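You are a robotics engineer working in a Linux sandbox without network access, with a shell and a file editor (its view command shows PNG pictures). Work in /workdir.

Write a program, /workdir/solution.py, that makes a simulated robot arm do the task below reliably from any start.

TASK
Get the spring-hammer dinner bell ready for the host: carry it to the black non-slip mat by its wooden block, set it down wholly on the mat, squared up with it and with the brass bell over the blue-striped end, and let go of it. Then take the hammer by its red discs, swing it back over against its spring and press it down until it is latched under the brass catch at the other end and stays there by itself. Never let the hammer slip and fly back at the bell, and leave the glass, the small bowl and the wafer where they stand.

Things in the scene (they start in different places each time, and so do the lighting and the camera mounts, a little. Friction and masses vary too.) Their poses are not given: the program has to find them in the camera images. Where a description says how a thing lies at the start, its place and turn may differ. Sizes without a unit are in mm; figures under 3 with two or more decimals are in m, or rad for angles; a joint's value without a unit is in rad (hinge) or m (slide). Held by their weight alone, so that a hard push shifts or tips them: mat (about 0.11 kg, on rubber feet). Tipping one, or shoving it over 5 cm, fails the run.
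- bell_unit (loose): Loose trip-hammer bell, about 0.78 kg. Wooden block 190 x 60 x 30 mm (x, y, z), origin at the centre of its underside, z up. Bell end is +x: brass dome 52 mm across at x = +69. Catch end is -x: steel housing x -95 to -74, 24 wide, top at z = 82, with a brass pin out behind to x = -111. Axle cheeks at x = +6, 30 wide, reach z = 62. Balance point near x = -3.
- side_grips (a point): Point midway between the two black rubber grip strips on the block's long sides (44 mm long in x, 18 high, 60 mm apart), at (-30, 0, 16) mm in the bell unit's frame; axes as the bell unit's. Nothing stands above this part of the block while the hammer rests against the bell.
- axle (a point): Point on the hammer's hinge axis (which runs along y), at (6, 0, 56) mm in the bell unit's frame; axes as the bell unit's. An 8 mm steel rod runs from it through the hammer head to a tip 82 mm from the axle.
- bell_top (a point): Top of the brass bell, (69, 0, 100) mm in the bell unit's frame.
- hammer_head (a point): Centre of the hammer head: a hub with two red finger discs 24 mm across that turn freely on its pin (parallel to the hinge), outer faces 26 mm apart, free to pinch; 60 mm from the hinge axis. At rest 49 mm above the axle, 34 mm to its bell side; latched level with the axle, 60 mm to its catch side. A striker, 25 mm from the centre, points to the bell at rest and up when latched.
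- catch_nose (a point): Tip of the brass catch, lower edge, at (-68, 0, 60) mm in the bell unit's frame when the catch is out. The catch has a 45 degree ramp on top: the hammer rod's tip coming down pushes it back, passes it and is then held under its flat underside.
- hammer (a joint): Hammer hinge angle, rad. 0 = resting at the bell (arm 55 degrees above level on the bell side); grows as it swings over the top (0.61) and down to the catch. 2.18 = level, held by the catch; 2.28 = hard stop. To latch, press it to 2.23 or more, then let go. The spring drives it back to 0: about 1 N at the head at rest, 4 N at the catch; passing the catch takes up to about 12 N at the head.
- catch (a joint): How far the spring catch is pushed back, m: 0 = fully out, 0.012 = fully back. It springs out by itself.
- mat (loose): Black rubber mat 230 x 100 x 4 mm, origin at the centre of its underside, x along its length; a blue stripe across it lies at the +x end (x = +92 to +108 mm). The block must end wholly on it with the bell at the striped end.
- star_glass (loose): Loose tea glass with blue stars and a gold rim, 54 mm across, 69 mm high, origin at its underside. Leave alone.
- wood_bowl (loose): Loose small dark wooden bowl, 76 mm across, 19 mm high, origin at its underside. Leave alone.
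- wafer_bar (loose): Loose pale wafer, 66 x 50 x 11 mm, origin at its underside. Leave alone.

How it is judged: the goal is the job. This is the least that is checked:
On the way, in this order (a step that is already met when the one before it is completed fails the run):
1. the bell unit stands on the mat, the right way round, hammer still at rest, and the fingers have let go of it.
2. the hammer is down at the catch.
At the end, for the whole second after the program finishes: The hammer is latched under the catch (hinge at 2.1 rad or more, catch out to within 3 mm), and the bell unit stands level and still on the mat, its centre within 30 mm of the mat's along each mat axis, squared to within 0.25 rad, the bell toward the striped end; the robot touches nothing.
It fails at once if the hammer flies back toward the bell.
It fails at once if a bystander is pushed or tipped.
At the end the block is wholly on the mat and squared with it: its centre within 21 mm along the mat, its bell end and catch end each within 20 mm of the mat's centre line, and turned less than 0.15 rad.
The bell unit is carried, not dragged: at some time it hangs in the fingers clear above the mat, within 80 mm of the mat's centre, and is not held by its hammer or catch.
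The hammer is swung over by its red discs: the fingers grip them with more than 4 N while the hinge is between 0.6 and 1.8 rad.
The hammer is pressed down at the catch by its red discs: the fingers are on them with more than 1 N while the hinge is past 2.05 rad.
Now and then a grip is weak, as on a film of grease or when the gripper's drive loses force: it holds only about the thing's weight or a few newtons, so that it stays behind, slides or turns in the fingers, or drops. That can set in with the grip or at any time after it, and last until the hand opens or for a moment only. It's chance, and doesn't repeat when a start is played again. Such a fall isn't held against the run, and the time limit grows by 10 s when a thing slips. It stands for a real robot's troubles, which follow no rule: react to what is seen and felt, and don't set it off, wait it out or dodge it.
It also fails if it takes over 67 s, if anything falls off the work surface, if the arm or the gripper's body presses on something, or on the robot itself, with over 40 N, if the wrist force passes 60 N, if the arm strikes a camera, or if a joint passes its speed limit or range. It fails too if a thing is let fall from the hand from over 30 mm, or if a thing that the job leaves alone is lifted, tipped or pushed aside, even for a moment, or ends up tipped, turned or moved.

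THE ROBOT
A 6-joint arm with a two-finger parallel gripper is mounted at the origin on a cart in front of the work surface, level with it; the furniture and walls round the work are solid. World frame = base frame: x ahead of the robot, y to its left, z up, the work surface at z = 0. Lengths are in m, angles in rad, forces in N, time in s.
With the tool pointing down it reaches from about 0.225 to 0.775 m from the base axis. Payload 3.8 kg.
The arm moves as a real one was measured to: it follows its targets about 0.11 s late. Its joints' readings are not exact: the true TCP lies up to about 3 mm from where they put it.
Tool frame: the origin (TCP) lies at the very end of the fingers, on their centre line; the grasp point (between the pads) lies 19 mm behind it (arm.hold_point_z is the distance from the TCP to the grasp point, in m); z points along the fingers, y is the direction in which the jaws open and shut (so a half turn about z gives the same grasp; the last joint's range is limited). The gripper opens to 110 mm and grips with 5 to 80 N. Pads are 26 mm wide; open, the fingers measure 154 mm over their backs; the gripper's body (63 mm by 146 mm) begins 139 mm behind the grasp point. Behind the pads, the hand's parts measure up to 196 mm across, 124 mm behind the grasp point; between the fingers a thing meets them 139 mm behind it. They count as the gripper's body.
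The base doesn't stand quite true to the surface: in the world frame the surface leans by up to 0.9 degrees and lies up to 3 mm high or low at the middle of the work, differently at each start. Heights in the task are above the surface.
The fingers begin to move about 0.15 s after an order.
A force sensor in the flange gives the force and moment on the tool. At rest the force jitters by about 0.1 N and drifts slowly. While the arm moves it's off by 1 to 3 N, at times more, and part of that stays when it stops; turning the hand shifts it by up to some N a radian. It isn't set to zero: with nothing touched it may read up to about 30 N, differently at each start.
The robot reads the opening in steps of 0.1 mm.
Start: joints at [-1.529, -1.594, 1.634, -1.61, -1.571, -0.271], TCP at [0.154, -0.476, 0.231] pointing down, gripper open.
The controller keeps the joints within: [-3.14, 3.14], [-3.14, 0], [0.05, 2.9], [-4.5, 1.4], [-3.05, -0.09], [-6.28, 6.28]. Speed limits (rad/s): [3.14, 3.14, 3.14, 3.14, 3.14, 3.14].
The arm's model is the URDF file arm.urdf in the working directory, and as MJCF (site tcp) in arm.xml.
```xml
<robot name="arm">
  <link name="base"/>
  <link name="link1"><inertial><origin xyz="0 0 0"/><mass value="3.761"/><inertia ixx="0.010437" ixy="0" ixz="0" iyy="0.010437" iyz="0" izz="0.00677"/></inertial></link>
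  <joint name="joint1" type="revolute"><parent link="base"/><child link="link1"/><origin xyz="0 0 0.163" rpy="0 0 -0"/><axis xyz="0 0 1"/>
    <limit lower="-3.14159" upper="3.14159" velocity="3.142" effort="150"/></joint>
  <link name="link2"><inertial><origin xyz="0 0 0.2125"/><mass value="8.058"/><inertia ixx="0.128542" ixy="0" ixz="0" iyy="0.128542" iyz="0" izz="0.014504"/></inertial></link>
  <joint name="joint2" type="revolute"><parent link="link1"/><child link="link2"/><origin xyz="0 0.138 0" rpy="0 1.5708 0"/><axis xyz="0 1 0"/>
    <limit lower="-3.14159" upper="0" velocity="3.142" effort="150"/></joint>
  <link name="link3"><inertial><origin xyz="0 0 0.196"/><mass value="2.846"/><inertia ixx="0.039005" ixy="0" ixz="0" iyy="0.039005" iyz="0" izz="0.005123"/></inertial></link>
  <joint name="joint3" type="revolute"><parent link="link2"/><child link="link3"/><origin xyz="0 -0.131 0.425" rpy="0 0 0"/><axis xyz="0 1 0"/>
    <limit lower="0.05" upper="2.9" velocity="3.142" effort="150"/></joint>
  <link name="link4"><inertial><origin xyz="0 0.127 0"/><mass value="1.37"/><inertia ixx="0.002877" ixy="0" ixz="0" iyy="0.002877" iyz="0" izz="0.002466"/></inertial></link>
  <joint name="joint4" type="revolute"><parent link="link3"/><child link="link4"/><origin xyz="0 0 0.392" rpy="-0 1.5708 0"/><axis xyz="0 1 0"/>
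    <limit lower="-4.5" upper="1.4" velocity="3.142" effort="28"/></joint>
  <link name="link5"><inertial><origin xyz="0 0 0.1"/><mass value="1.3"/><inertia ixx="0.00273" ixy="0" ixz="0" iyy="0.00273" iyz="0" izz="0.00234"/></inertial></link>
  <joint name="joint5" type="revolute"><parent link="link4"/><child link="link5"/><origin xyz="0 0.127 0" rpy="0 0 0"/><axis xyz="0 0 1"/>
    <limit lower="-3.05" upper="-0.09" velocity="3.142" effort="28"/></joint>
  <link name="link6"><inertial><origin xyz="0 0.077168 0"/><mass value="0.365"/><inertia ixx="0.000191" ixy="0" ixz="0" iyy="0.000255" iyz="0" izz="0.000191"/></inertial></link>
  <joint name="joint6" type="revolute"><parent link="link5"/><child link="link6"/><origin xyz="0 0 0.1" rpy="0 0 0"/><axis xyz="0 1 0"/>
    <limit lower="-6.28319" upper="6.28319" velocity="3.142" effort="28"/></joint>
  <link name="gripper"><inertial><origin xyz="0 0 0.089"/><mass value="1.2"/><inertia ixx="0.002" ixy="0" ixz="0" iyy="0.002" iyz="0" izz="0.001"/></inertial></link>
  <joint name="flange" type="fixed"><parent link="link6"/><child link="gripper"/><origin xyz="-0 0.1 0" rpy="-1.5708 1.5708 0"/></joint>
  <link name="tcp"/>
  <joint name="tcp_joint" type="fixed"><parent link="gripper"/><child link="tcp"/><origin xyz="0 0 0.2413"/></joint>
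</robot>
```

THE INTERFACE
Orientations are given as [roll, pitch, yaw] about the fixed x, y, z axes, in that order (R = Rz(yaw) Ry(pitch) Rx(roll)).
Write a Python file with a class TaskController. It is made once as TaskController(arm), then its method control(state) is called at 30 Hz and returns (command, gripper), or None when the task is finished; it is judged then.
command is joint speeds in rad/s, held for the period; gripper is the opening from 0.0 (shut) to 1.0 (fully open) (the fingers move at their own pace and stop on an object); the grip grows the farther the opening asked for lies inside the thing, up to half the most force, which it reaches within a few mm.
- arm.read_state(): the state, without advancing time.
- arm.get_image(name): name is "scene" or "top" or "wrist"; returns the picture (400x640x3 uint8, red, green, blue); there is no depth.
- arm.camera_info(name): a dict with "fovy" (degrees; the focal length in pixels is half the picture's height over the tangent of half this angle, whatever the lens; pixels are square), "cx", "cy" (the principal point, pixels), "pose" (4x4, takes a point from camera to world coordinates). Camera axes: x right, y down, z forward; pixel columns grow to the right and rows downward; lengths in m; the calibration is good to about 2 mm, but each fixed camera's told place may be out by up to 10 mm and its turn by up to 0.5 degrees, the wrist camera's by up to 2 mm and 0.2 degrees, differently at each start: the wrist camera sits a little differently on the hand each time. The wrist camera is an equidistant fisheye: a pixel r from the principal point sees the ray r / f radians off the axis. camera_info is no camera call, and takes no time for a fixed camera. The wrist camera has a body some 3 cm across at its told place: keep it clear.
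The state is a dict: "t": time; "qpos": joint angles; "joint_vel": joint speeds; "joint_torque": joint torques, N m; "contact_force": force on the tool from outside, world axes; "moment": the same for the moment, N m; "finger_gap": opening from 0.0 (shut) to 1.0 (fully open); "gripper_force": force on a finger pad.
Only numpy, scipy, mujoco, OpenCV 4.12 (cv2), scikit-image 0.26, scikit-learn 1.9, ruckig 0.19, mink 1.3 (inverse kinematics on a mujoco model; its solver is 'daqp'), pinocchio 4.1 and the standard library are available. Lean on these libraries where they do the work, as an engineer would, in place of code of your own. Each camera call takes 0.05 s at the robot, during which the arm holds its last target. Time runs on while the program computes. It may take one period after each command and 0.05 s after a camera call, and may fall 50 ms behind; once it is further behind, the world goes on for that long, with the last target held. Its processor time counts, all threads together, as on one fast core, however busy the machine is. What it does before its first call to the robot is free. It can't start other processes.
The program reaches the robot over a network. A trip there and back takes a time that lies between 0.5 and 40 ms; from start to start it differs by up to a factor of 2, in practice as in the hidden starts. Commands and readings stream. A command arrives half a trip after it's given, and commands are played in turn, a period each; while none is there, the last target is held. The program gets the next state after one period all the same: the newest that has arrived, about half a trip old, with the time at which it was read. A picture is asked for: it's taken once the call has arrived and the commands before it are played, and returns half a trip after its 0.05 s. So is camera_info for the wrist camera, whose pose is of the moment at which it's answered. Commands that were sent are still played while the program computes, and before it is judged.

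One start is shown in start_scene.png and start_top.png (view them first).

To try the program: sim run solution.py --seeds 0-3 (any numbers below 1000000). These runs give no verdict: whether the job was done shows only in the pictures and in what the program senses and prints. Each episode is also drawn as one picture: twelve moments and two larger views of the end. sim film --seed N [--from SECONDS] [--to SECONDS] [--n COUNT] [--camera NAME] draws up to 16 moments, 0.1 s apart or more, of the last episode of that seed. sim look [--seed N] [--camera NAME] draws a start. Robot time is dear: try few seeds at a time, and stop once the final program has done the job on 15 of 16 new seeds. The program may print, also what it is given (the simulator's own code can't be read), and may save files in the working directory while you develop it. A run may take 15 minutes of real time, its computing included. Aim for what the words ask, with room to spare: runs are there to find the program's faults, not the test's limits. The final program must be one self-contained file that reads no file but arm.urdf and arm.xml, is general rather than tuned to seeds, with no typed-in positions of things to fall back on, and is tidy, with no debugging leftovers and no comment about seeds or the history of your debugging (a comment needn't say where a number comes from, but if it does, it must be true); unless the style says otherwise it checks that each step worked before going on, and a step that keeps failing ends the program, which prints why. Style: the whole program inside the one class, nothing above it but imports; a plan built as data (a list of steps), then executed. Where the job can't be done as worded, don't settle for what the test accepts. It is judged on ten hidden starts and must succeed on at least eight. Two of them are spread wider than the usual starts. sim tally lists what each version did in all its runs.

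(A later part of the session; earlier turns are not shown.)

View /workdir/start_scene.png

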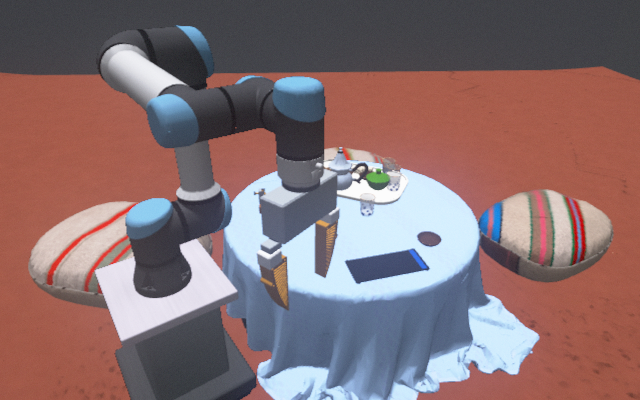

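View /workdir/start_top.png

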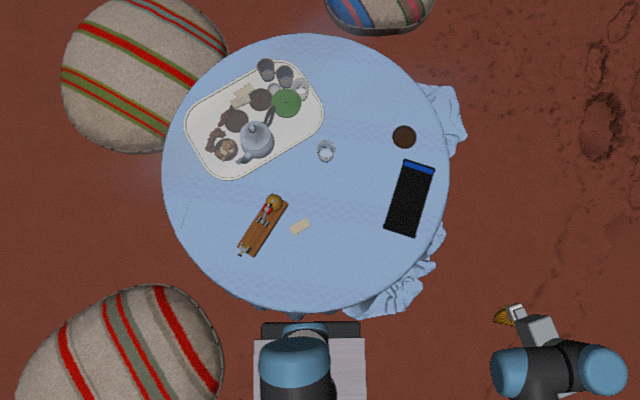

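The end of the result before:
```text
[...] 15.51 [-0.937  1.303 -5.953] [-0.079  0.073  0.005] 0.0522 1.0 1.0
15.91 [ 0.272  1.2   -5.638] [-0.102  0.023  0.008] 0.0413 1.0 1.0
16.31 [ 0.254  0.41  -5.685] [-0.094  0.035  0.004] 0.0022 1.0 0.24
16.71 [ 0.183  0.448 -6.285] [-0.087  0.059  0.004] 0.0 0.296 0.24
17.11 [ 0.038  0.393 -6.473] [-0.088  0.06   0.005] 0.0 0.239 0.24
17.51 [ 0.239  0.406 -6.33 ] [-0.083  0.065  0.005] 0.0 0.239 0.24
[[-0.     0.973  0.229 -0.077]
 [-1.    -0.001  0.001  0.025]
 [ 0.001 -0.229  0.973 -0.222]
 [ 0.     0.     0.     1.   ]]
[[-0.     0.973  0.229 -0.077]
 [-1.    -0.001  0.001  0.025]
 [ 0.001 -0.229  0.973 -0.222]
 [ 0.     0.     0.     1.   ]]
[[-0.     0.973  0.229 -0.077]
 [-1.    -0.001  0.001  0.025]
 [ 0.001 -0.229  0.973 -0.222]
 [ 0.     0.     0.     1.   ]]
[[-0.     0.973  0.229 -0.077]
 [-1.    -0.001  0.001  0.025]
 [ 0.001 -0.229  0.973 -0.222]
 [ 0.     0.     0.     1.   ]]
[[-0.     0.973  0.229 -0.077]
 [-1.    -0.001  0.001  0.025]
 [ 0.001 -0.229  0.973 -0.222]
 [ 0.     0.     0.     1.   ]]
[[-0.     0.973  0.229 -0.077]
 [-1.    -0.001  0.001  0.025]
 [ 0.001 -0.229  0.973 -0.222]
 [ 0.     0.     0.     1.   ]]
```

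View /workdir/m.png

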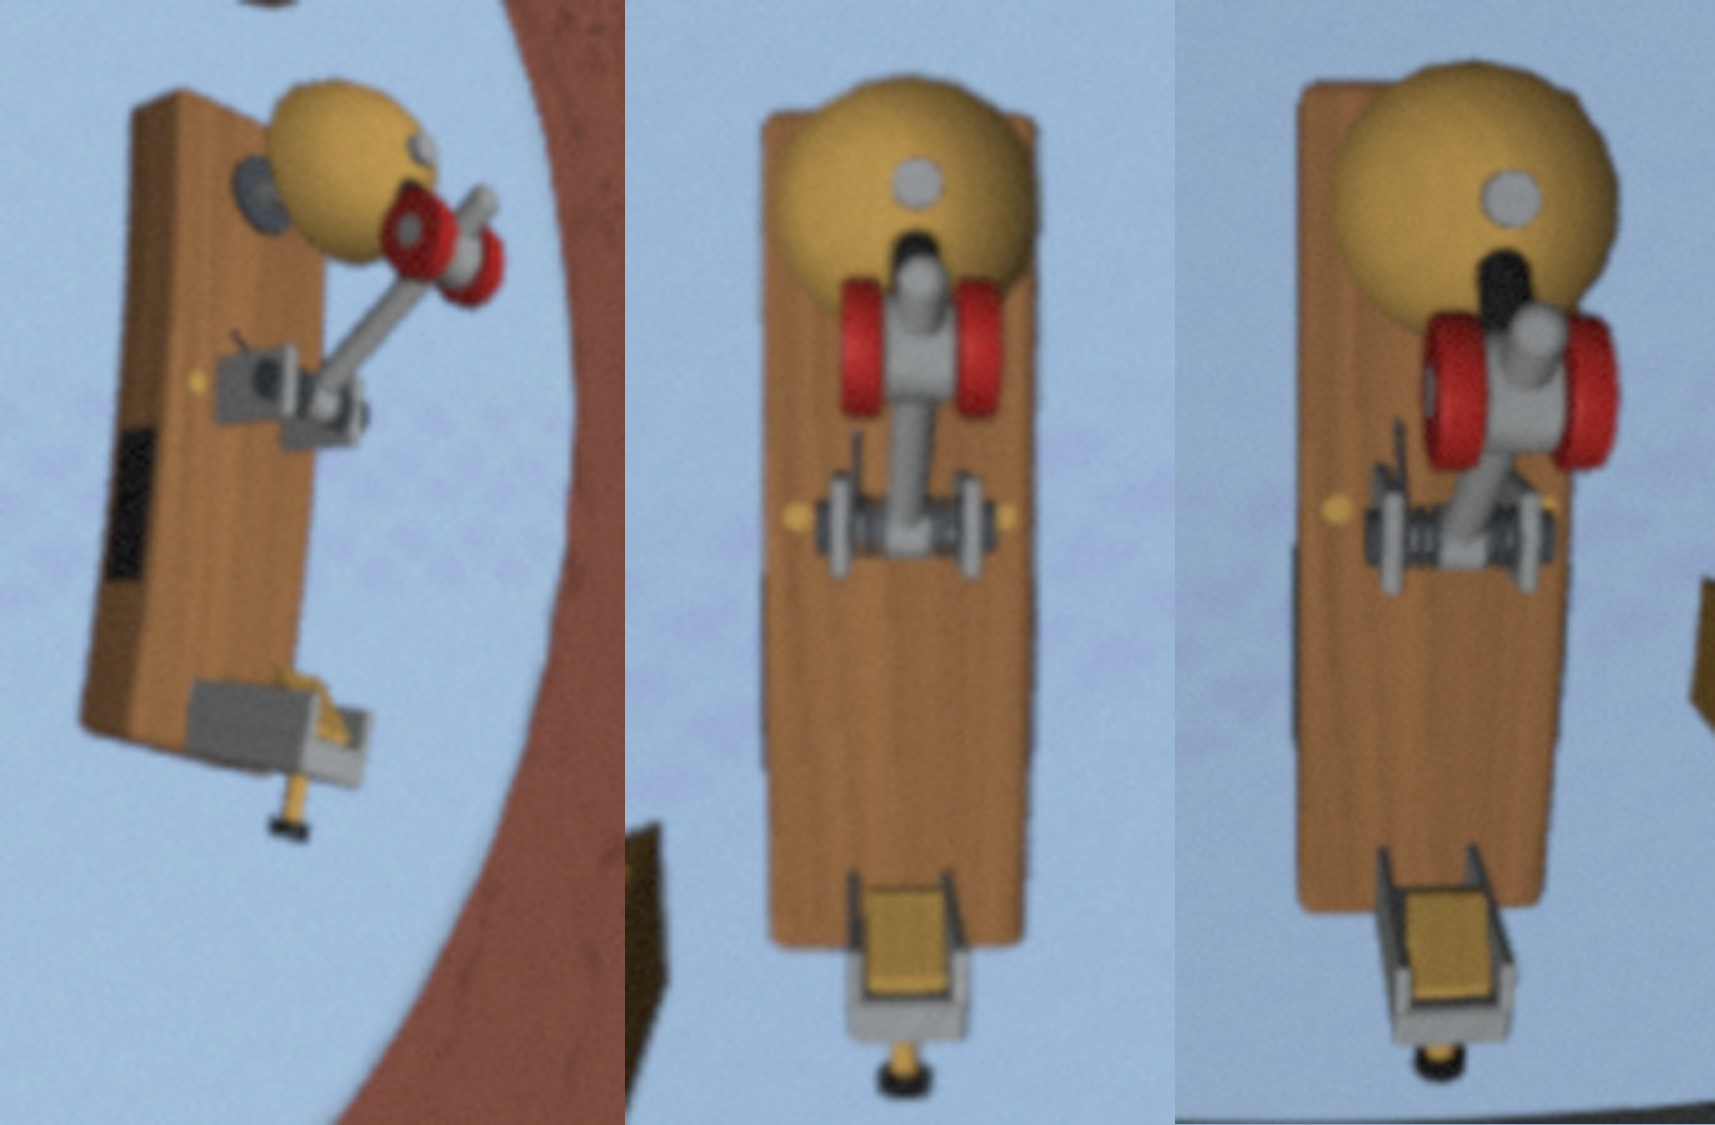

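```bash
cd /workdir; cat > solution.py <<'E'
import cv2
import mink
import mujoco
import numpy as np
import ruckig
from scipy.ndimage import map_coordinates
from scipy.optimize import least_squares
from scipy.spatial.transform import Rotation


class TaskController:
    """Carries the bell unit to its mat, then cocks the hammer under the catch.

    The job is a list of steps (see _plan). Each step is a generator that yields one joint
    target per period and raises StepFailed when its check does not hold. Poses are 4x4
    matrices; lengths are in m, angles in rad, forces in N.
    """

    class StepFailed(Exception):
        """A step did not have the effect it should have had."""

    PERIOD = 1 / 30
    MAX_FAILURES = 4
    FULL_GAP = 0.110

    # The things, each in its own frame.
    BLOCK = (0.190, 0.060, 0.030)
    MAT = (0.230, 0.100, 0.004)
    STRIPE = np.array([0.100, 0.0, 0.004])
    AXLE = np.array([0.006, 0.0, 0.056])
    HAMMER_LENGTH = 0.060
    REST_ELEVATION = np.radians(55)
    DISC_RADIUS = 0.012
    HEAD_WIDTH = 0.026
    LATCHED = 2.18

    # Carrying: the fingertips go on the rubber strips, at their end nearest the balance point.
    BLOCK_GRIP = np.array([-0.018, 0.0, 0.006])
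    BLOCK_GAP = 0.080
    LOW_CARRY = 0.040
    HIGH_CARRY = 0.095
    LOOK_HEIGHT = 0.150

    # Cocking: the head's place in the tool frame, and the hand's lean toward the bell.
    HEAD_IN_HAND = np.array([-0.001, 0.0, -0.012])
    HEAD_GAP = 0.046
    LEAN = 0.35

    MAP_CELL = 0.004
    MAP_ORIGIN = np.array([0.10, -0.55])
    MAP_SHAPE = (275, 210)

    def __init__(self, arm):
        self.arm = arm
        self.kinematics = mink.Configuration(mujoco.MjModel.from_xml_path("arm.xml"))
        self.tcp_task = mink.FrameTask("tcp", "site", position_cost=1.0, orientation_cost=1.0)
        self.state = arm.read_state()
        self.target = np.array(self.state["qpos"])
        self.gap = self.FULL_GAP
        self.force = np.array(self.state["contact_force"])
        self.force_zero = self.force.copy()
        self.cameras = {name: arm.camera_info(name) for name in ("top", "wrist")}
        self.hand_eye = np.linalg.inv(self._fk(self.target)) @ self.cameras["wrist"]["pose"]

        self.unit = None            # pose of the bell unit when it last stood still
        self.mat = None
        self.tall_things = None     # (x, y) points that a low carry must keep away from
        self.low_things = None      # (x, y) points that the unit must not be put down on
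        self.unit_in_hand = None
        self.held_spot = None       # pixel at which the discs are seen while a grip holds
        self.hinge = 0.0            # hammer angle that the hand is sent to
        self.head_in_hand = None
        self.give = np.zeros(2)     # radial and sideways yielding of the hand on the hammer's arc
        self.program = self._execute(self._plan())

    def control(self, state):
        self.state = state
        self.force += 0.5 * (np.asarray(state["contact_force"]) - self.force)
        target = next(self.program, None)
        if target is None:
            return None
        speeds = np.clip((target - self.target) / self.PERIOD, -2.6, 2.6)
        self.target = self.target + speeds * self.PERIOD
        return speeds, self.gap / self.FULL_GAP

    # ------------------------------------------------------------------ the plan

    def _plan(self):
        """Rows of (name, action, how to get safe after a failure, step to resume at)."""
        return [
            ("survey", self._survey, self._settle, "survey"),
            ("find mat", self._find_mat, self._settle, "find mat"),
            ("find unit", self._find_unit, self._settle, "find unit"),
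            ("grip block", self._grip_block, self._leave_block, "find unit"),
            ("lift", self._lift, self._put_down, "find unit"),
            ("carry", self._carry, self._put_down, "find unit"),
            ("set down", self._set_down, self._put_down, "find unit"),
            ("let go of block", self._leave_block, self._settle, "let go of block"),
            ("check place", self._check_place, self._settle, "find unit"),
            ("find hammer", self._find_hammer, self._settle, "check place"),
            ("pinch discs", self._pinch_discs, self._leave_hammer, "find hammer"),
            ("swing", self._swing, self._return_hammer, "find hammer"),
            ("press", self._press, self._return_hammer, "find hammer"),
            ("let go of hammer", self._leave_hammer, self._settle, "let go of hammer"),
            ("check latch", self._check_latch, self._settle, "find hammer"),
        ]

    def _execute(self, plan):
        names = [row[0] for row in plan]
        failures = dict.fromkeys(names, 0)
        index = 0
        while index < len(plan):
            name, action, recover, resume_at = plan[index]
            try:
                yield from action()
                index += 1
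            except self.StepFailed as reason:
                print(f"{self.state['t']:.1f} s: '{name}' failed: {reason}")
                failures[name] += 1
                try:
                    yield from recover()
                except self.StepFailed as reason:
                    print(f"Stopped: could not recover from '{name}': {reason}")
                    return
                if failures[name] >= self.MAX_FAILURES:
                    print(f"Stopped: '{name}' keeps failing.")
                    return
                index = names.index(resume_at)
        print(f"{self.state['t']:.1f} s: the bell stands on the mat with its hammer latched.")

    def _require(self, condition, reason):
        if not condition:
            raise self.StepFailed(reason)

    # ------------------------------------------------------------------ steps: finding things

    def _survey(self):
        view = self._picture("top")
        self.mat = self._spot_mat(view)
        self.unit = self._spot_unit(view)
        self.tall_things, self.low_things = self._spot_bystanders(view)
        yield self.target

    def _find_mat(self):
        yield from self._travel(self._viewpoint(self.mat, height=self.LOOK_HEIGHT + 0.03))
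        view = self._picture("wrist")
        mat = self._fit(view, self._spot_mat(view), [(self._box(self.MAT), "mat")], tilt=0.005)
        top_camera_error = (mat - self.mat)[:2, 3]
        self.tall_things += top_camera_error
        self.low_things += top_camera_error
        self.unit[:2, 3] += top_camera_error
        self.mat = mat

    def _find_unit(self):
        yield from self._look_at_unit()
        self._require(self.unit[2, 2] > np.cos(0.3), "the bell unit does not stand upright")

    def _look_at_unit(self, hinge=0.0, turned=False):
        """Measures the unit's pose from straight above it."""
        self.gap = self.FULL_GAP
        for _ in range(3):
            aim = self.unit
            yield from self._travel(self._viewpoint(aim, self.LOOK_HEIGHT, turned))
            view = self._picture("wrist")
            self.unit = self._spot_unit(view, hinge)
            if np.linalg.norm((self.unit - aim)[:2, 3]) < 0.03:
                break
        self.unit = self._fit_unit(view, self.unit, hinge)

    # ------------------------------------------------------------------ steps: carrying

    def _grip_block(self):
        grip = self._upright(self.unit) @ self._hand_pose(self.BLOCK_GRIP)
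        self.gap = self.BLOCK_GAP
        yield from self._glide(self._at_height(grip, self.LOOK_HEIGHT - 0.01))
        yield from self._glide(self._raised(grip, 0.04), watch=self._bump_watch())
        yield from self._glide(grip, speed=0.06, watch=self._bump_watch())
        yield from self._settle()
        self.force_zero = self.force.copy()
        yield from self._close_on(self.BLOCK[1])
        self.unit_in_hand = np.linalg.inv(grip) @ self.unit
        self._mark_discs((self.unit_in_hand @ self._frame(self._head(0.0)))[:3, 3])

    def _lift(self):
        yield from self._glide(self._raised(self._hand(), 0.012), speed=0.04)
        yield from self._settle(0.2)
        self._check_hold()
        self._require(self._felt()[2] < -3.5, "the unit's weight is not felt")

    def _carry(self):
        goal = self._placing_pose()
        crowded = self._sweeps_over(self.tall_things, self._hand(), goal, margin=0.02)
        height = goal[2, 3] + (self.HIGH_CARRY if crowded else self.LOW_CARRY)
        watch = self._hold_watch()
        yield from self._glide(self._at_height(self._hand(), height), speed=0.10, watch=watch)
        yield from self._glide(self._at_height(goal, height), speed=0.16, watch=watch)

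    def _set_down(self):
        goal = self._placing_pose()
        yield from self._glide(self._raised(goal, 0.007), speed=0.08, watch=self._hold_watch())
        yield from self._settle(0.2)
        self._check_hold()
        landed = yield from self._lower_until(7.0, goal[2, 3] - 0.006)
        self._require(landed, "the mat is not felt under the block")
        self.unit = self._hand() @ self.unit_in_hand

    def _put_down(self):
        """Stands a slipping unit on whatever is below it and lets go."""
        yield from self._settle(0.1)
        floor = self.mat[2, 3] + 0.002
        if self.state["finger_gap"] * self.FULL_GAP > 0.9 * self.BLOCK[1]:
            yield from self._lower_until(12.0, floor, speed=0.025)
        self.unit = self._at_height(self._hand() @ self.unit_in_hand, floor)
        yield from self._leave_block()

    def _leave_block(self):
        yield from self._open_to(self.BLOCK_GAP)
        yield from self._glide(self._at_height(self._hand(), self.LOOK_HEIGHT))

    def _check_place(self):
        yield from self._look_at_unit()
        self._require_on_mat(0.010, 0.06)

    def _placing_pose(self):
        """Upright hand pose that centres the held unit on the mat."""
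        return self._upright(self.mat) @ self._hand_pose(self.BLOCK_GRIP + [0, 0, self.MAT[2]])

    def _require_on_mat(self, distance, turn):
        on_mat = np.linalg.inv(self.mat) @ self.unit
        self._require(np.abs(on_mat[:2, 3]).max() < distance and abs(self._yaw(on_mat)) < turn,
                      "the block is not square in the middle of the mat")

    # ------------------------------------------------------------------ steps: cocking

    def _find_hammer(self):
        """Turns the camera to the catch side, from where a sliding disc shows best."""
        before = self.unit
        yield from self._look_at_unit(turned=True)
        self._require_on_mat(0.014, 0.09)
        print('views', (np.linalg.inv(before) @ self.unit @ self._frame(self._head(0)))[:3, 3] - self._head(0))
        self.unit = self._between(before, self.unit, 0.5)

    def _pinch_discs(self):
        self.hinge = 0.0
        self.give = np.zeros(2)
        self.head_in_hand = self.HEAD_IN_HAND.copy()
        self.gap = self.HEAD_GAP
        pinch = self._arc_pose()
        yield from self._glide(pinch @ self._frame([0, 0, -0.05]))
        yield from self._glide(pinch, speed=0.07, watch=self._bump_watch())
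        yield from self._settle()
        self.force_zero = self.force.copy()
        yield from self._close_on(self.HEAD_WIDTH)
        for _ in range(12):
            yield self._follow_arc(0.0, slack=0.5)
        self._mark_discs(self.head_in_hand)

    def _swing(self):
        yield from self._swing_to(1.90, 0.7, self._hold_watch())

    def _press(self):
        while self.hinge < 2.34 and not (self.hinge > 2.2 and self._resistance() > 18):
            yield self._follow_arc(0.2 if self.hinge < 2.15 else 0.08)
        yield from self._settle(0.2)
        self._check_hold()
        yield from self._swing_to(2.17, 0.15)
        yield from self._settle(0.3)
        print('resistance', self._resistance())

    def _swing_to(self, hinge, speed, watch=None):
        start = self.hinge
        for share in self._profile(speed / max(abs(hinge - start), 1e-3), ramp=0.3):
            self.hinge = start + share * (hinge - start)
            yield self._follow_arc(0.0)
            if watch:
                watch()

    def _return_hammer(self):
        yield from self._swing_to(0.0, 1.2)
        yield from self._leave_hammer()

    def _leave_hammer(self):
        yield from self._open_to(self.HEAD_GAP)
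        hand = self._hand()
        yield from self._glide(hand @ self._frame([0, 0, hand[2, 3] - self.LOOK_HEIGHT]))

    def _check_latch(self):
        yield from self._look_at_unit(self.LATCHED, turned=True)
        self._require_on_mat(0.016, 0.12)

    def _head(self, hinge, stretch=0.0):
        """Centre of the hammer head in the unit's frame."""
        elevation = self.REST_ELEVATION + hinge
        radial = np.array([np.cos(elevation), 0.0, np.sin(elevation)])
        return self.AXLE + (self.HAMMER_LENGTH + stretch) * radial

    def _arc_pose(self):
        """Hand pose that holds the head at the hinge angle.

        The lean keeps the fingertips off the bell and lets the spring push the discs along
        the pads rather than off their edge; it is gone before the fingers near the catch.
        """
        lean = np.interp(self.hinge, [1.1, 1.9], [self.LEAN, 0.0])
        head = self._head(self.hinge, self.give[0]) + [0.0, self.give[1], 0.0]
        return self.unit @ self._hand_pose(head, True, lean) @ self._frame(-self.head_in_hand)

    def _arc_force(self):
        """Felt force as (radial, sideways, back toward the bell)."""
        radial = (self._head(self.hinge) - self.AXLE) / self.HAMMER_LENGTH
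        axes = np.array([radial, [0.0, 1.0, 0.0], np.cross([0.0, 1.0, 0.0], radial)])
        return axes @ self.unit[:3, :3].T @ self._felt()

    def _resistance(self):
        return self._arc_force()[2]

    def _follow_arc(self, speed, slack=2.5):
        """Next joint target on the arc; the hand yields to forces across it above the slack."""
        across = self._arc_force()[:2]
        excess = across - np.clip(across, -slack, slack)
        self.give = np.clip(self.give + np.clip(0.0006 * excess, -0.01, 0.01) * self.PERIOD, -0.008, 0.008)
        self.hinge += speed * self.PERIOD
        return self._ik(self._arc_pose())

    # ------------------------------------------------------------------ gripping and feeling

    def _felt(self):
        return self.force - self.force_zero

    def _opening(self):
        return self.state["finger_gap"] * self.FULL_GAP

    def _close_on(self, width):
        while self.gap > width - 0.012:
            self.gap -= 0.06 * self.PERIOD
            yield self.target
        yield from self._settle(0.4)
        self._require(abs(self._opening() - width) < 0.005, "the fingers did not close on the thing")

    def _open_to(self, gap):
        self.gap = gap
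        for _ in range(45):
            yield self.target
            if self._opening() > gap - 0.004:
                return
        raise self.StepFailed("the fingers do not open")

    def _mark_discs(self, head_in_hand):
        expected = self._project(self._lens("wrist", self.hand_eye), head_in_hand[None])[0]
        self.held_spot = self._red_spot(self.arm.get_image("wrist"), expected)
        self._require(self.held_spot is not None, "the red discs are not seen in the hand")

    def _check_hold(self):
        spot = self._red_spot(self.arm.get_image("wrist"), self.held_spot)
        self._require(spot is not None, "it is gone from the fingers")
        print('spot', round(self.state['t'],2), round(self.hinge,2), (spot - self.held_spot).round(1))
        self._require(np.linalg.norm(spot - self.held_spot) < 12.0, "it slides in the fingers")

    def _hold_watch(self):
        """A per-period check of the grip by feel, with a look four times a second."""
        last_look = self.state["t"]

        def watch():
            nonlocal last_look
            self._require(self.state["gripper_force"] > 10.0, "the grip has lost its force")
            if self.state["t"] - last_look > 0.25:
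                self._check_hold()
                last_look = self.state["t"]
        return watch

    def _bump_watch(self):
        before = self.force.copy()
        return lambda: self._require(np.linalg.norm(self.force - before) < 10.0, "the fingers bumped into something")

    def _lower_until(self, rise, floor, speed=0.010):
        """Sinks until the upward force has grown by rise; tells whether it did above the floor."""
        pose, before = self._hand(), self.force[2]
        while pose[2, 3] > floor:
            share = (self.force[2] - before) / rise
            if share > 1:
                return True
            pose[2, 3] -= speed * np.clip(1.2 - 1.5 * share, 0.2, 1.0) * self.PERIOD
            yield self._ik(pose)
        yield from self._settle(0.2)
        return self.force[2] - before > 0.5 * rise

    # ------------------------------------------------------------------ motion

    def _fk(self, joints):
        self.kinematics.update(joints)
        return self.kinematics.get_transform_frame_to_world("tcp", "site").as_matrix()

    def _hand(self):
        return self._fk(self.target)

    def _ik(self, pose, seed=None):
        self.kinematics.update(self.target if seed is None else seed)
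        self.tcp_task.set_target(mink.SE3.from_matrix(pose))
        for _ in range(20):
            step = mink.solve_ik(self.kinematics, [self.tcp_task], 1.0, "daqp", damping=1e-6)
            self.kinematics.integrate_inplace(step / max(1.0, 2 * np.abs(step).max()), 1.0)
            if np.linalg.norm(self.tcp_task.compute_error(self.kinematics)) < 2e-5:
                return self.kinematics.q
        raise self.StepFailed("the pose is out of reach")

    def _profile(self, rate, ramp):
        """Jerk-limited progress from 0 to 1 per period, at up to rate per second."""
        request = ruckig.InputParameter(1)
        request.current_position, request.target_position = [0.0], [1.0]
        request.max_velocity = [rate]
        request.max_acceleration = [rate / ramp]
        request.max_jerk = [rate / ramp / 0.1]
        trajectory = ruckig.Trajectory(1)
        ruckig.Ruckig(1).calculate(request, trajectory)
        times = np.linspace(0, trajectory.duration, int(trajectory.duration / self.PERIOD) + 2)
        return [trajectory.at_time(t)[0][0] for t in times[1:]]

    def _glide(self, goal, speed=0.25, watch=None):
        """Straight move of the TCP."""
        start = self._hand()
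        distance = np.linalg.norm((goal - start)[:3, 3])
        turn = Rotation.from_matrix(goal[:3, :3] @ start[:3, :3].T).magnitude()
        for share in self._profile(speed / max(distance, 0.25 * turn, 1e-3), ramp=0.3):
            yield self._ik(self._between(start, goal, share))
            if watch:
                watch()

    def _travel(self, goal):
        """Joint-space move above the things; ends with the arm at rest."""
        hand, start = self._hand(), self.target.copy()
        swing = np.arctan2(goal[1, 3], goal[0, 3]) - np.arctan2(hand[1, 3], hand[0, 3])
        seed = start.copy()
        seed[0] += swing
        seed[5] += self._wrap(swing - self._yaw(goal) + self._yaw(hand))
        if abs(seed[5]) > 4.5:
            seed[5] -= 2 * np.pi * np.sign(seed[5])
        way = self._ik(goal, seed) - start
        duration = np.max(np.abs(way) / [1.2, 1.0, 1.0, 1.5, 1.5, 2.3])
        for share in self._profile(1 / max(duration, 1e-2), ramp=0.35):
            yield start + share * way
        yield from self._settle()

    def _settle(self, seconds=0.35):
        for _ in range(round(seconds / self.PERIOD)):
            yield self.target

    # ------------------------------------------------------------------ geometry

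    @staticmethod
    def _frame(position, rpy=(0.0, 0.0, 0.0)):
        pose = np.eye(4)
        pose[:3, :3] = Rotation.from_euler("xyz", rpy).as_matrix()
        pose[:3, 3] = position
        return pose

    @staticmethod
    def _apply(pose, points):
        return points @ pose[:3, :3].T + pose[:3, 3]

    @staticmethod
    def _yaw(pose):
        return np.arctan2(pose[1, 0], pose[0, 0])

    @staticmethod
    def _wrap(angle):
        return (angle + np.pi) % (2 * np.pi) - np.pi

    @staticmethod
    def _between(start, goal, share):
        turn = Rotation.from_matrix(goal[:3, :3] @ start[:3, :3].T).as_rotvec()
        pose = start + share * (goal - start)
        pose[:3, :3] = Rotation.from_rotvec(share * turn).as_matrix() @ start[:3, :3]
        return pose

    @staticmethod
    def _at_height(pose, height):
        pose = pose.copy()
        pose[2, 3] = height
        return pose

    def _raised(self, pose, rise):
        return self._at_height(pose, pose[2, 3] + rise)

    def _upright(self, pose):
        return self._frame(pose[:3, 3], (0.0, 0.0, self._yaw(pose)))

    def _hand_pose(self, position, turned=False, lean=0.0):
        """Fingers down, jaws across x; the camera is on the +x side unless turned."""
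        return self._frame(position, (0.0, lean, 0.0)) @ self._frame([0, 0, 0], (0.0, np.pi, np.pi * turned))

    def _viewpoint(self, thing, height, turned=False):
        """Hand pose that has the wrist camera straight above the thing."""
        hand = self._upright(thing) @ self._hand_pose([0, 0, 0], turned)
        return self._at_height(hand @ self._frame(-self.hand_eye[:3, 3]), height)

    def _sweeps_over(self, points, start, goal, margin):
        """Whether the held block passes over any of the points between two hand poses."""
        reach = np.array(self.BLOCK[:2]) / 2 + margin
        for share in np.linspace(0, 1, 15):
            unit = self._between(start, goal, share) @ self.unit_in_hand
            local = (points - unit[:2, 3]) @ unit[:2, :2]
            if np.all(np.abs(local) < reach, axis=1).any():
                return True
        return False

    @staticmethod
    def _box(size):
        return np.array([[x, y, z] for x in (-0.5, 0.5) for y in (-0.5, 0.5) for z in (0, 1)]) * size

    def _discs(self, hinge):
        angles = np.linspace(0, 2 * np.pi, 24, endpoint=False)
        rims = [[self.DISC_RADIUS * np.cos(a), side * self.HEAD_WIDTH / 2, self.DISC_RADIUS * np.sin(a)]
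                for a in angles for side in (-1, 1)]
        return self._head(hinge) + rims

    # ------------------------------------------------------------------ cameras

    def _lens(self, name, pose):
        info = self.cameras[name]
        return {"fisheye": name == "wrist", "pose": pose, "centre": np.array([info["cx"], info["cy"]]),
                "focal": 200 / np.tan(np.radians(info["fovy"]) / 2)}

    @staticmethod
    def _project(view, points):
        local = (points - view["pose"][:3, 3]) @ view["pose"][:3, :3]
        off_axis = np.maximum(np.hypot(local[:, 0], local[:, 1]), 1e-9)
        scale = np.arctan2(off_axis, local[:, 2]) / off_axis if view["fisheye"] else 1 / local[:, 2]
        return view["centre"] + view["focal"] * local[:, :2] * scale[:, None]

    def _picture(self, name):
        """A picture taken at rest, with its lens, its colour masks and the part the hand leaves free."""
        image = self.arm.get_image(name)
        if name == "wrist":
            view = self._lens(name, self._fk(self.state["qpos"]) @ self.hand_eye)
            view["free"] = ~self._hand_mask()
        else:
            view = self._lens(name, self.cameras[name]["pose"])
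            view["free"] = np.ones(image.shape[:2], bool)
        view["image"] = image
        view.update({key: mask & view["free"] for key, mask in self._colours(image).items()})
        return view

    def _colours(self, image):
        hue, saturation, value = cv2.split(cv2.cvtColor(cv2.GaussianBlur(image, (3, 3), 0), cv2.COLOR_RGB2HSV))
        bluish = (hue > 95) & (hue < 125)
        light = np.median(value[bluish & (saturation > 30)]) if (bluish & (saturation > 30)).any() else 255
        stripe = bluish & (saturation > 130) & (value > 0.5 * light)
        return {"wood": (hue >= 9) & (hue <= 26) & (saturation > 75) & (value > 0.25 * light),
                "red": self._is_red(image),
                "stripe": stripe,
                "mat": stripe | ((value < 0.42 * light) & ((saturation < 90) | (value < 0.2 * light) | bluish)),
                "cloth": bluish & ~stripe & (saturation > 30) & (value > 0.6 * light)}

    @staticmethod
    def _is_red(image):
        red, green, blue = cv2.split(image.astype(np.int16))
        return (red > 2.1 * green) & (red > 1.8 * blue) & (red > 60) & (green < blue + 20)

    def _hand_mask(self):
        """The pixels of the wrist picture that the fingers and the gripper's body may cover."""
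        lens = self._lens("wrist", self.hand_eye)
        mask = np.zeros((400, 640), np.uint8)
        inner = self._opening() / 2 - 0.003
        for side in (-1, 1):
            corners = [[x, side * (inner + y), z] for x in (-0.017, 0.017)
                       for z, thickness in ((0.004, 0.010), (-0.06, 0.036), (-0.11, 0.055), (-0.16, 0.055))
                       for y in (0.0, thickness)]
            cv2.fillConvexPoly(mask, cv2.convexHull(self._project(lens, np.array(corners)).astype(np.int32)), 1)
        body_edge = np.array([[-0.036, y, -0.158] for y in np.linspace(0.1, -0.1, 21)])
        outline = np.vstack([self._project(lens, body_edge), [[700, 450], [-50, 450]]])
        cv2.fillPoly(mask, [outline.astype(np.int32)], 1)
        return mask > 0

    def _red_spot(self, image, near, reach=60):
        """Centre of the red pixels round a pixel, or None if there are too few."""
        left, top = np.maximum(near.astype(int) - reach, 0)
        rows, columns = np.nonzero(self._is_red(image[top:top + 2 * reach, left:left + 2 * reach]))
        return np.array([left + columns.mean(), top + rows.mean()]) if len(rows) > 40 else None

    # ------------------------------------------------------------------ rough poses from a map of the surface

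    def _map_points(self):
        rows, columns = np.indices(self.MAP_SHAPE)
        return self.MAP_ORIGIN + self.MAP_CELL * np.stack([columns, rows], axis=-1)

    def _map(self, view, layer, height):
        """A layer of a picture, laid out on a level grid at the given height."""
        points = self._map_points().reshape(-1, 2)
        pixels = self._project(view, np.c_[points, np.full(len(points), height)])
        pixels = pixels.reshape(*self.MAP_SHAPE, 2).astype(np.float32)
        return cv2.remap(layer.astype(np.float32), pixels, None, cv2.INTER_LINEAR)

    def _best_rectangle(self, view, colour, size):
        """Pose (up to a half turn) and score of the rectangle most filled by a colour that ends at its rim."""
        layer = self._map(view, view[colour], size[2])
        offsets = self.MAP_CELL * (np.stack(np.meshgrid(np.arange(73), np.arange(73)), axis=-1) - 36)
        best_score, best = -np.inf, None
        for yaw in np.linspace(0, np.pi, 36, endpoint=False):
            outside = (np.abs(offsets @ self._frame([0, 0, 0], (0, 0, yaw))[:2, :2]) - np.array(size[:2]) / 2).max(axis=-1)
            body, rim = outside < 0, (outside > 0.002) & (outside < 0.018)
            kernel = (body / body.sum() - rim / rim.sum()).astype(np.float32)
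            _, score, _, cell = cv2.minMaxLoc(cv2.filter2D(layer, -1, kernel, borderType=cv2.BORDER_CONSTANT))
            if score > best_score:
                best_score = score
                best = self._frame([*(self.MAP_ORIGIN + self.MAP_CELL * np.array(cell)), 0.0], (0, 0, yaw))
        return best, best_score

    def _spot(self, view, name, colour, size, mark_colour, mark):
        """Rough pose of an oblong thing whose ends are told apart by a coloured mark."""
        pose, score = self._best_rectangle(view, colour, size)
        self._require(score > 0.4, f"the {name} is not seen")
        poses = [pose, pose @ self._frame([0, 0, 0], (0, 0, np.pi))]
        rows, columns = np.nonzero(view[mark_colour])
        counts = []
        for candidate in poses:
            place = self._apply(candidate, mark[None])
            radius = 0.03 * view["focal"] / np.linalg.norm(place - view["pose"][:3, 3])
            column, row = self._project(view, place)[0]
            counts.append(np.sum(np.hypot(columns - column, rows - row) < radius))
        self._require(max(counts) > 3, f"the {mark_colour} mark of the {name} is not seen")
        return poses[int(np.argmax(counts))]

    def _spot_mat(self, view):
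        return self._spot(view, "mat", "mat", self.MAT, "stripe", self.STRIPE)

    def _spot_unit(self, view, hinge=0.0):
        return self._spot(view, "bell unit", "wood", self.BLOCK, "red", self._head(hinge))

    def _spot_bystanders(self, view):
        """Points covered by other things: (tall ones, low ones). The wafer and the bowl are small and warm-coloured."""
        points = self._map_points()
        cloth = (self._map(view, view["cloth"], 0.0) > 0.5).astype(np.uint8)
        table = max(cv2.findContours(cloth, cv2.RETR_EXTERNAL, cv2.CHAIN_APPROX_SIMPLE)[0], key=cv2.contourArea)
        other = cv2.fillConvexPoly(np.zeros_like(cloth), cv2.convexHull(table), 1)
        other = cv2.erode(other, np.ones((7, 7), np.uint8)) & (1 - cloth)
        for pose, size, margin in ((self.mat, self.MAT, 0.012), (self.unit, self.BLOCK, 0.032)):
            local = np.abs((points - pose[:2, 3]) @ pose[:2, :2])
            other[np.all(local < np.array(size[:2]) / 2 + margin, axis=-1)] = 0
        warmth = self._map(view, view["image"][..., 0].astype(float) - view["image"][..., 2], 0.0)
        count, labels = cv2.connectedComponents(other)
        tall, low = np.zeros(self.MAP_SHAPE, bool), np.zeros(self.MAP_SHAPE, bool)
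        for label in range(1, count):
            blob = labels == label
            area = blob.sum() * self.MAP_CELL ** 2
            if area < 0.008 and warmth[blob].mean() > 0:
                low |= blob
            elif area > 0.0002:
                tall |= blob
        return points[tall], points[low]

    # ------------------------------------------------------------------ exact poses from outlines

    def _fit_unit(self, view, rough, hinge):
        return self._fit(view, rough, [(self._box(self.BLOCK), "wood"), (self._discs(hinge), "red")], tilt=0.02)

    def _fit(self, view, rough, parts, tilt):
        """Pose at which the outlines of convex parts, as (corners, colour), lie on the picture's edges."""
        red, green, blue = cv2.split(cv2.GaussianBlur(view["image"].astype(np.float32), (0, 0), 0.7))
        contrast = {"wood": red - blue, "red": red - green, "mat": -red}
        values = np.array([*rough[:3, 3], 0.0, 0.0, self._yaw(rough)])

        def misfit(values, points, edges, normals):
            pixels = self._project(view, self._apply(self._frame(values[:3], values[3:]), points))
            return np.r_[np.sum((pixels - edges) * normals, axis=1), 0.5 * values[3:5] / tilt]

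        for reach in (12, 7, 4, 3):
            pose = self._frame(values[:3], values[3:])
            found = [self._find_edges(view, pose, corners, colour, contrast[colour], reach) for corners, colour in parts]
            self._require(min(len(part[0]) for part in found) >= 10, "too little of the outline is seen")
            matches = [np.vstack(column) for column in zip(*found)]
            result = least_squares(misfit, values, args=matches, loss="soft_l1", f_scale=0.4,
                                   x_scale=[1, 1, 3, 15, 15, 10], max_nfev=12, ftol=1e-4)
            values = result.x
        print('fit', (values*[1e3,1e3,1e3,57.3,57.3,57.3]).round(2), [len(p[0]) for p in found], np.median(np.abs(result.fun)).round(2))
        self._require(np.median(np.abs(result.fun)) < 0.8 and abs(values[2]) < 0.03, "the outline does not fit")
        return self._frame(values[:3], values[3:])

    def _find_edges(self, view, pose, corners, colour, contrast, reach):
        """Points on a part's outline, the colour edges found within reach pixels of them, and their normals."""
        local = self._apply(np.linalg.inv(view["pose"]) @ pose, corners)
        ring = corners[cv2.convexHull((1000 * local[:, :2] / local[:, 2:]).astype(np.float32), returnPoints=False)[:, 0]]
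        points, ahead = [], []
        for a, b in zip(ring, np.roll(ring, -1, axis=0)):
            count = max(1, round(np.linalg.norm(b - a) / 0.003))
            along = a + np.outer((np.arange(count) + 0.5) / count, b - a)
            points.append(along)
            ahead.append(along + 0.01 * (b - a))
        points, ahead = np.vstack(points), np.vstack(ahead)
        pixels = self._project(view, self._apply(pose, points))
        tangents = self._project(view, self._apply(pose, ahead)) - pixels
        normals = tangents[:, ::-1] * [1, -1] / np.linalg.norm(tangents, axis=1, keepdims=True)

        steps = np.arange(-reach, reach + 0.1, 0.5)
        rays = pixels[:, None] + steps[:, None] * normals[:, None]

        def sample(layer, shift, order=0):
            places = rays + shift * normals[:, None]
            return map_coordinates(layer, [places[..., 1], places[..., 0]], order=order)

        fall = sample(contrast, -1, 1) - sample(contrast, 1, 1)
        inside = view[colour] | (view["wood"] & False)
        plausible = sample(inside, -2) & ~sample(inside, 2.5) & sample(view["free"], 2.5)
        if colour == "wood":
            plausible &= sample(view["cloth"] | view["mat"], 3)
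        peak = np.clip(np.argmax(fall * plausible, axis=1), 1, len(steps) - 2)
        rows = np.arange(len(points))
        before, at, after = (fall[rows, peak + k] for k in (-1, 0, 1))
        good = plausible[rows, peak] & (at > 15) & (at >= before) & (at >= after)
        offsets = steps[peak] + 0.25 * (before - after) / np.minimum(before - 2 * at + after, -1e-6)
        return points[good], (pixels + offsets[:, None] * normals)[good], normals[good]
E
cat > off.py <<'E'
import pickle,glob,cv2,numpy as np,time
from solution import TaskController as TC
np.set_printoptions(precision=4,suppress=True,linewidth=150)
class Arm:
    def read_state(s): return s.st
    def camera_info(s,n): return s.ci[n]
    def get_image(s,n): return s.im
out=[]
for f in sorted(glob.glob('d/p1_*')):
    o,p,l=pickle.load(open(f,'rb'))
    a=Arm(); a.st=p[1][4]; a.ci={'top':p[0][2],'wrist':p[1][2]}; c=TC(a)
    a.im=p[0][1]; t=time.process_time(); next(c._survey()); print(time.process_time()-t,c.unit[:2,3],c._yaw(c.unit),c.mat[:2,3],len(c.tall_things),len(c.low_things))
    for x in p[1:7]:
        a.im=x[1]; c.state=x[4]; v=c._picture('wrist'); t=time.process_time()
        im=x[1].copy(); im[~v['free']]//=2
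        for k,col in (('wood',(255,160,0)),('red',(255,0,255)),('mat',(0,100,0)),('stripe',(0,0,255))): im[v[k]]=col
        out.append(im[...,::-1])
        try:
            print(x[0],end=' ')
            if x[0]=='mat': c._fit(v,c._spot_mat(v),[(c._box(c.MAT),'mat')],.005)
            else: T=c._fit_unit(v,c._spot_unit(v),0); print('    head',(T@c._frame(c._head(0)))[:3,3]*1e3,time.process_time()-t)
        except TC.StepFailed as e: print(e)
cv2.imwrite('m.png',np.vstack([np.hstack(out[i:i+3]) for i in (0,3,6,9)]))
E
python off.py
```

View /workdir/m.png

```text
2.1315074210000002 [ 0.536 -0.194] -0.4363323129985825 [0.488 0.11 ] 6182 633
mat fit [477.08 105.16  -2.87   0.17   0.18 -18.77] [217] 0.09
u160 fit [ 521.9  -194.83  -14.09    1.46    0.11  -26.28] [163, 33] 0.33
    head [ 557.1306 -215.2174   90.9496] 1.1653126690000004
u140 fit [ 522.62 -193.78  -11.39    1.31    0.58  -26.09] [145, 30] 0.21
    head [ 558.8253 -214.1755   93.3169] 0.708564354
uside fit [ 523.33 -200.95  -22.92    2.42    0.27  -26.16] [119, 26] 0.17
    head [ 558.0932 -222.9771   81.941 ] 0.7661149549999999
u60 fit [ 521.13 -194.12  -11.61    1.69    0.41  -26.13] [140, 28] 0.19
    head [ 556.7275 -215.0297   93.197 ] 1.0124854990000003
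narrow too little of the outline is seen
1.3519833400000003 [0.484 0.226] -0.3490658503988661 [ 0.412 -0.102] 6555 547
mat fit [ 415.39 -112.7    -0.36    0.14    0.27   20.68] [167] 0.1
u160 fit [491.48 215.34  -9.4    0.08   1.23 -21.51] [111, 21] 0.22
    head [531.1091 199.5751  94.8585] 0.7349513520000013
u140 fit [492.19 215.67  -8.37  -0.42   1.51 -21.44] [107, 18] 0.23
    head [532.6537 200.6105  95.6795] 0.8085790429999999
uside fit [511.96 196.52 -30.39   2.74  -9.51 -18.72] [71, 12] 0.39
the outline does not fit
u60 fit [490.34 215.62 -10.44   0.66   2.44 -21.52] [101, 23] 0.34
    head [531.6236 198.0324  92.8831] 0.9638780519999983
narrow the bell unit is not seen
```

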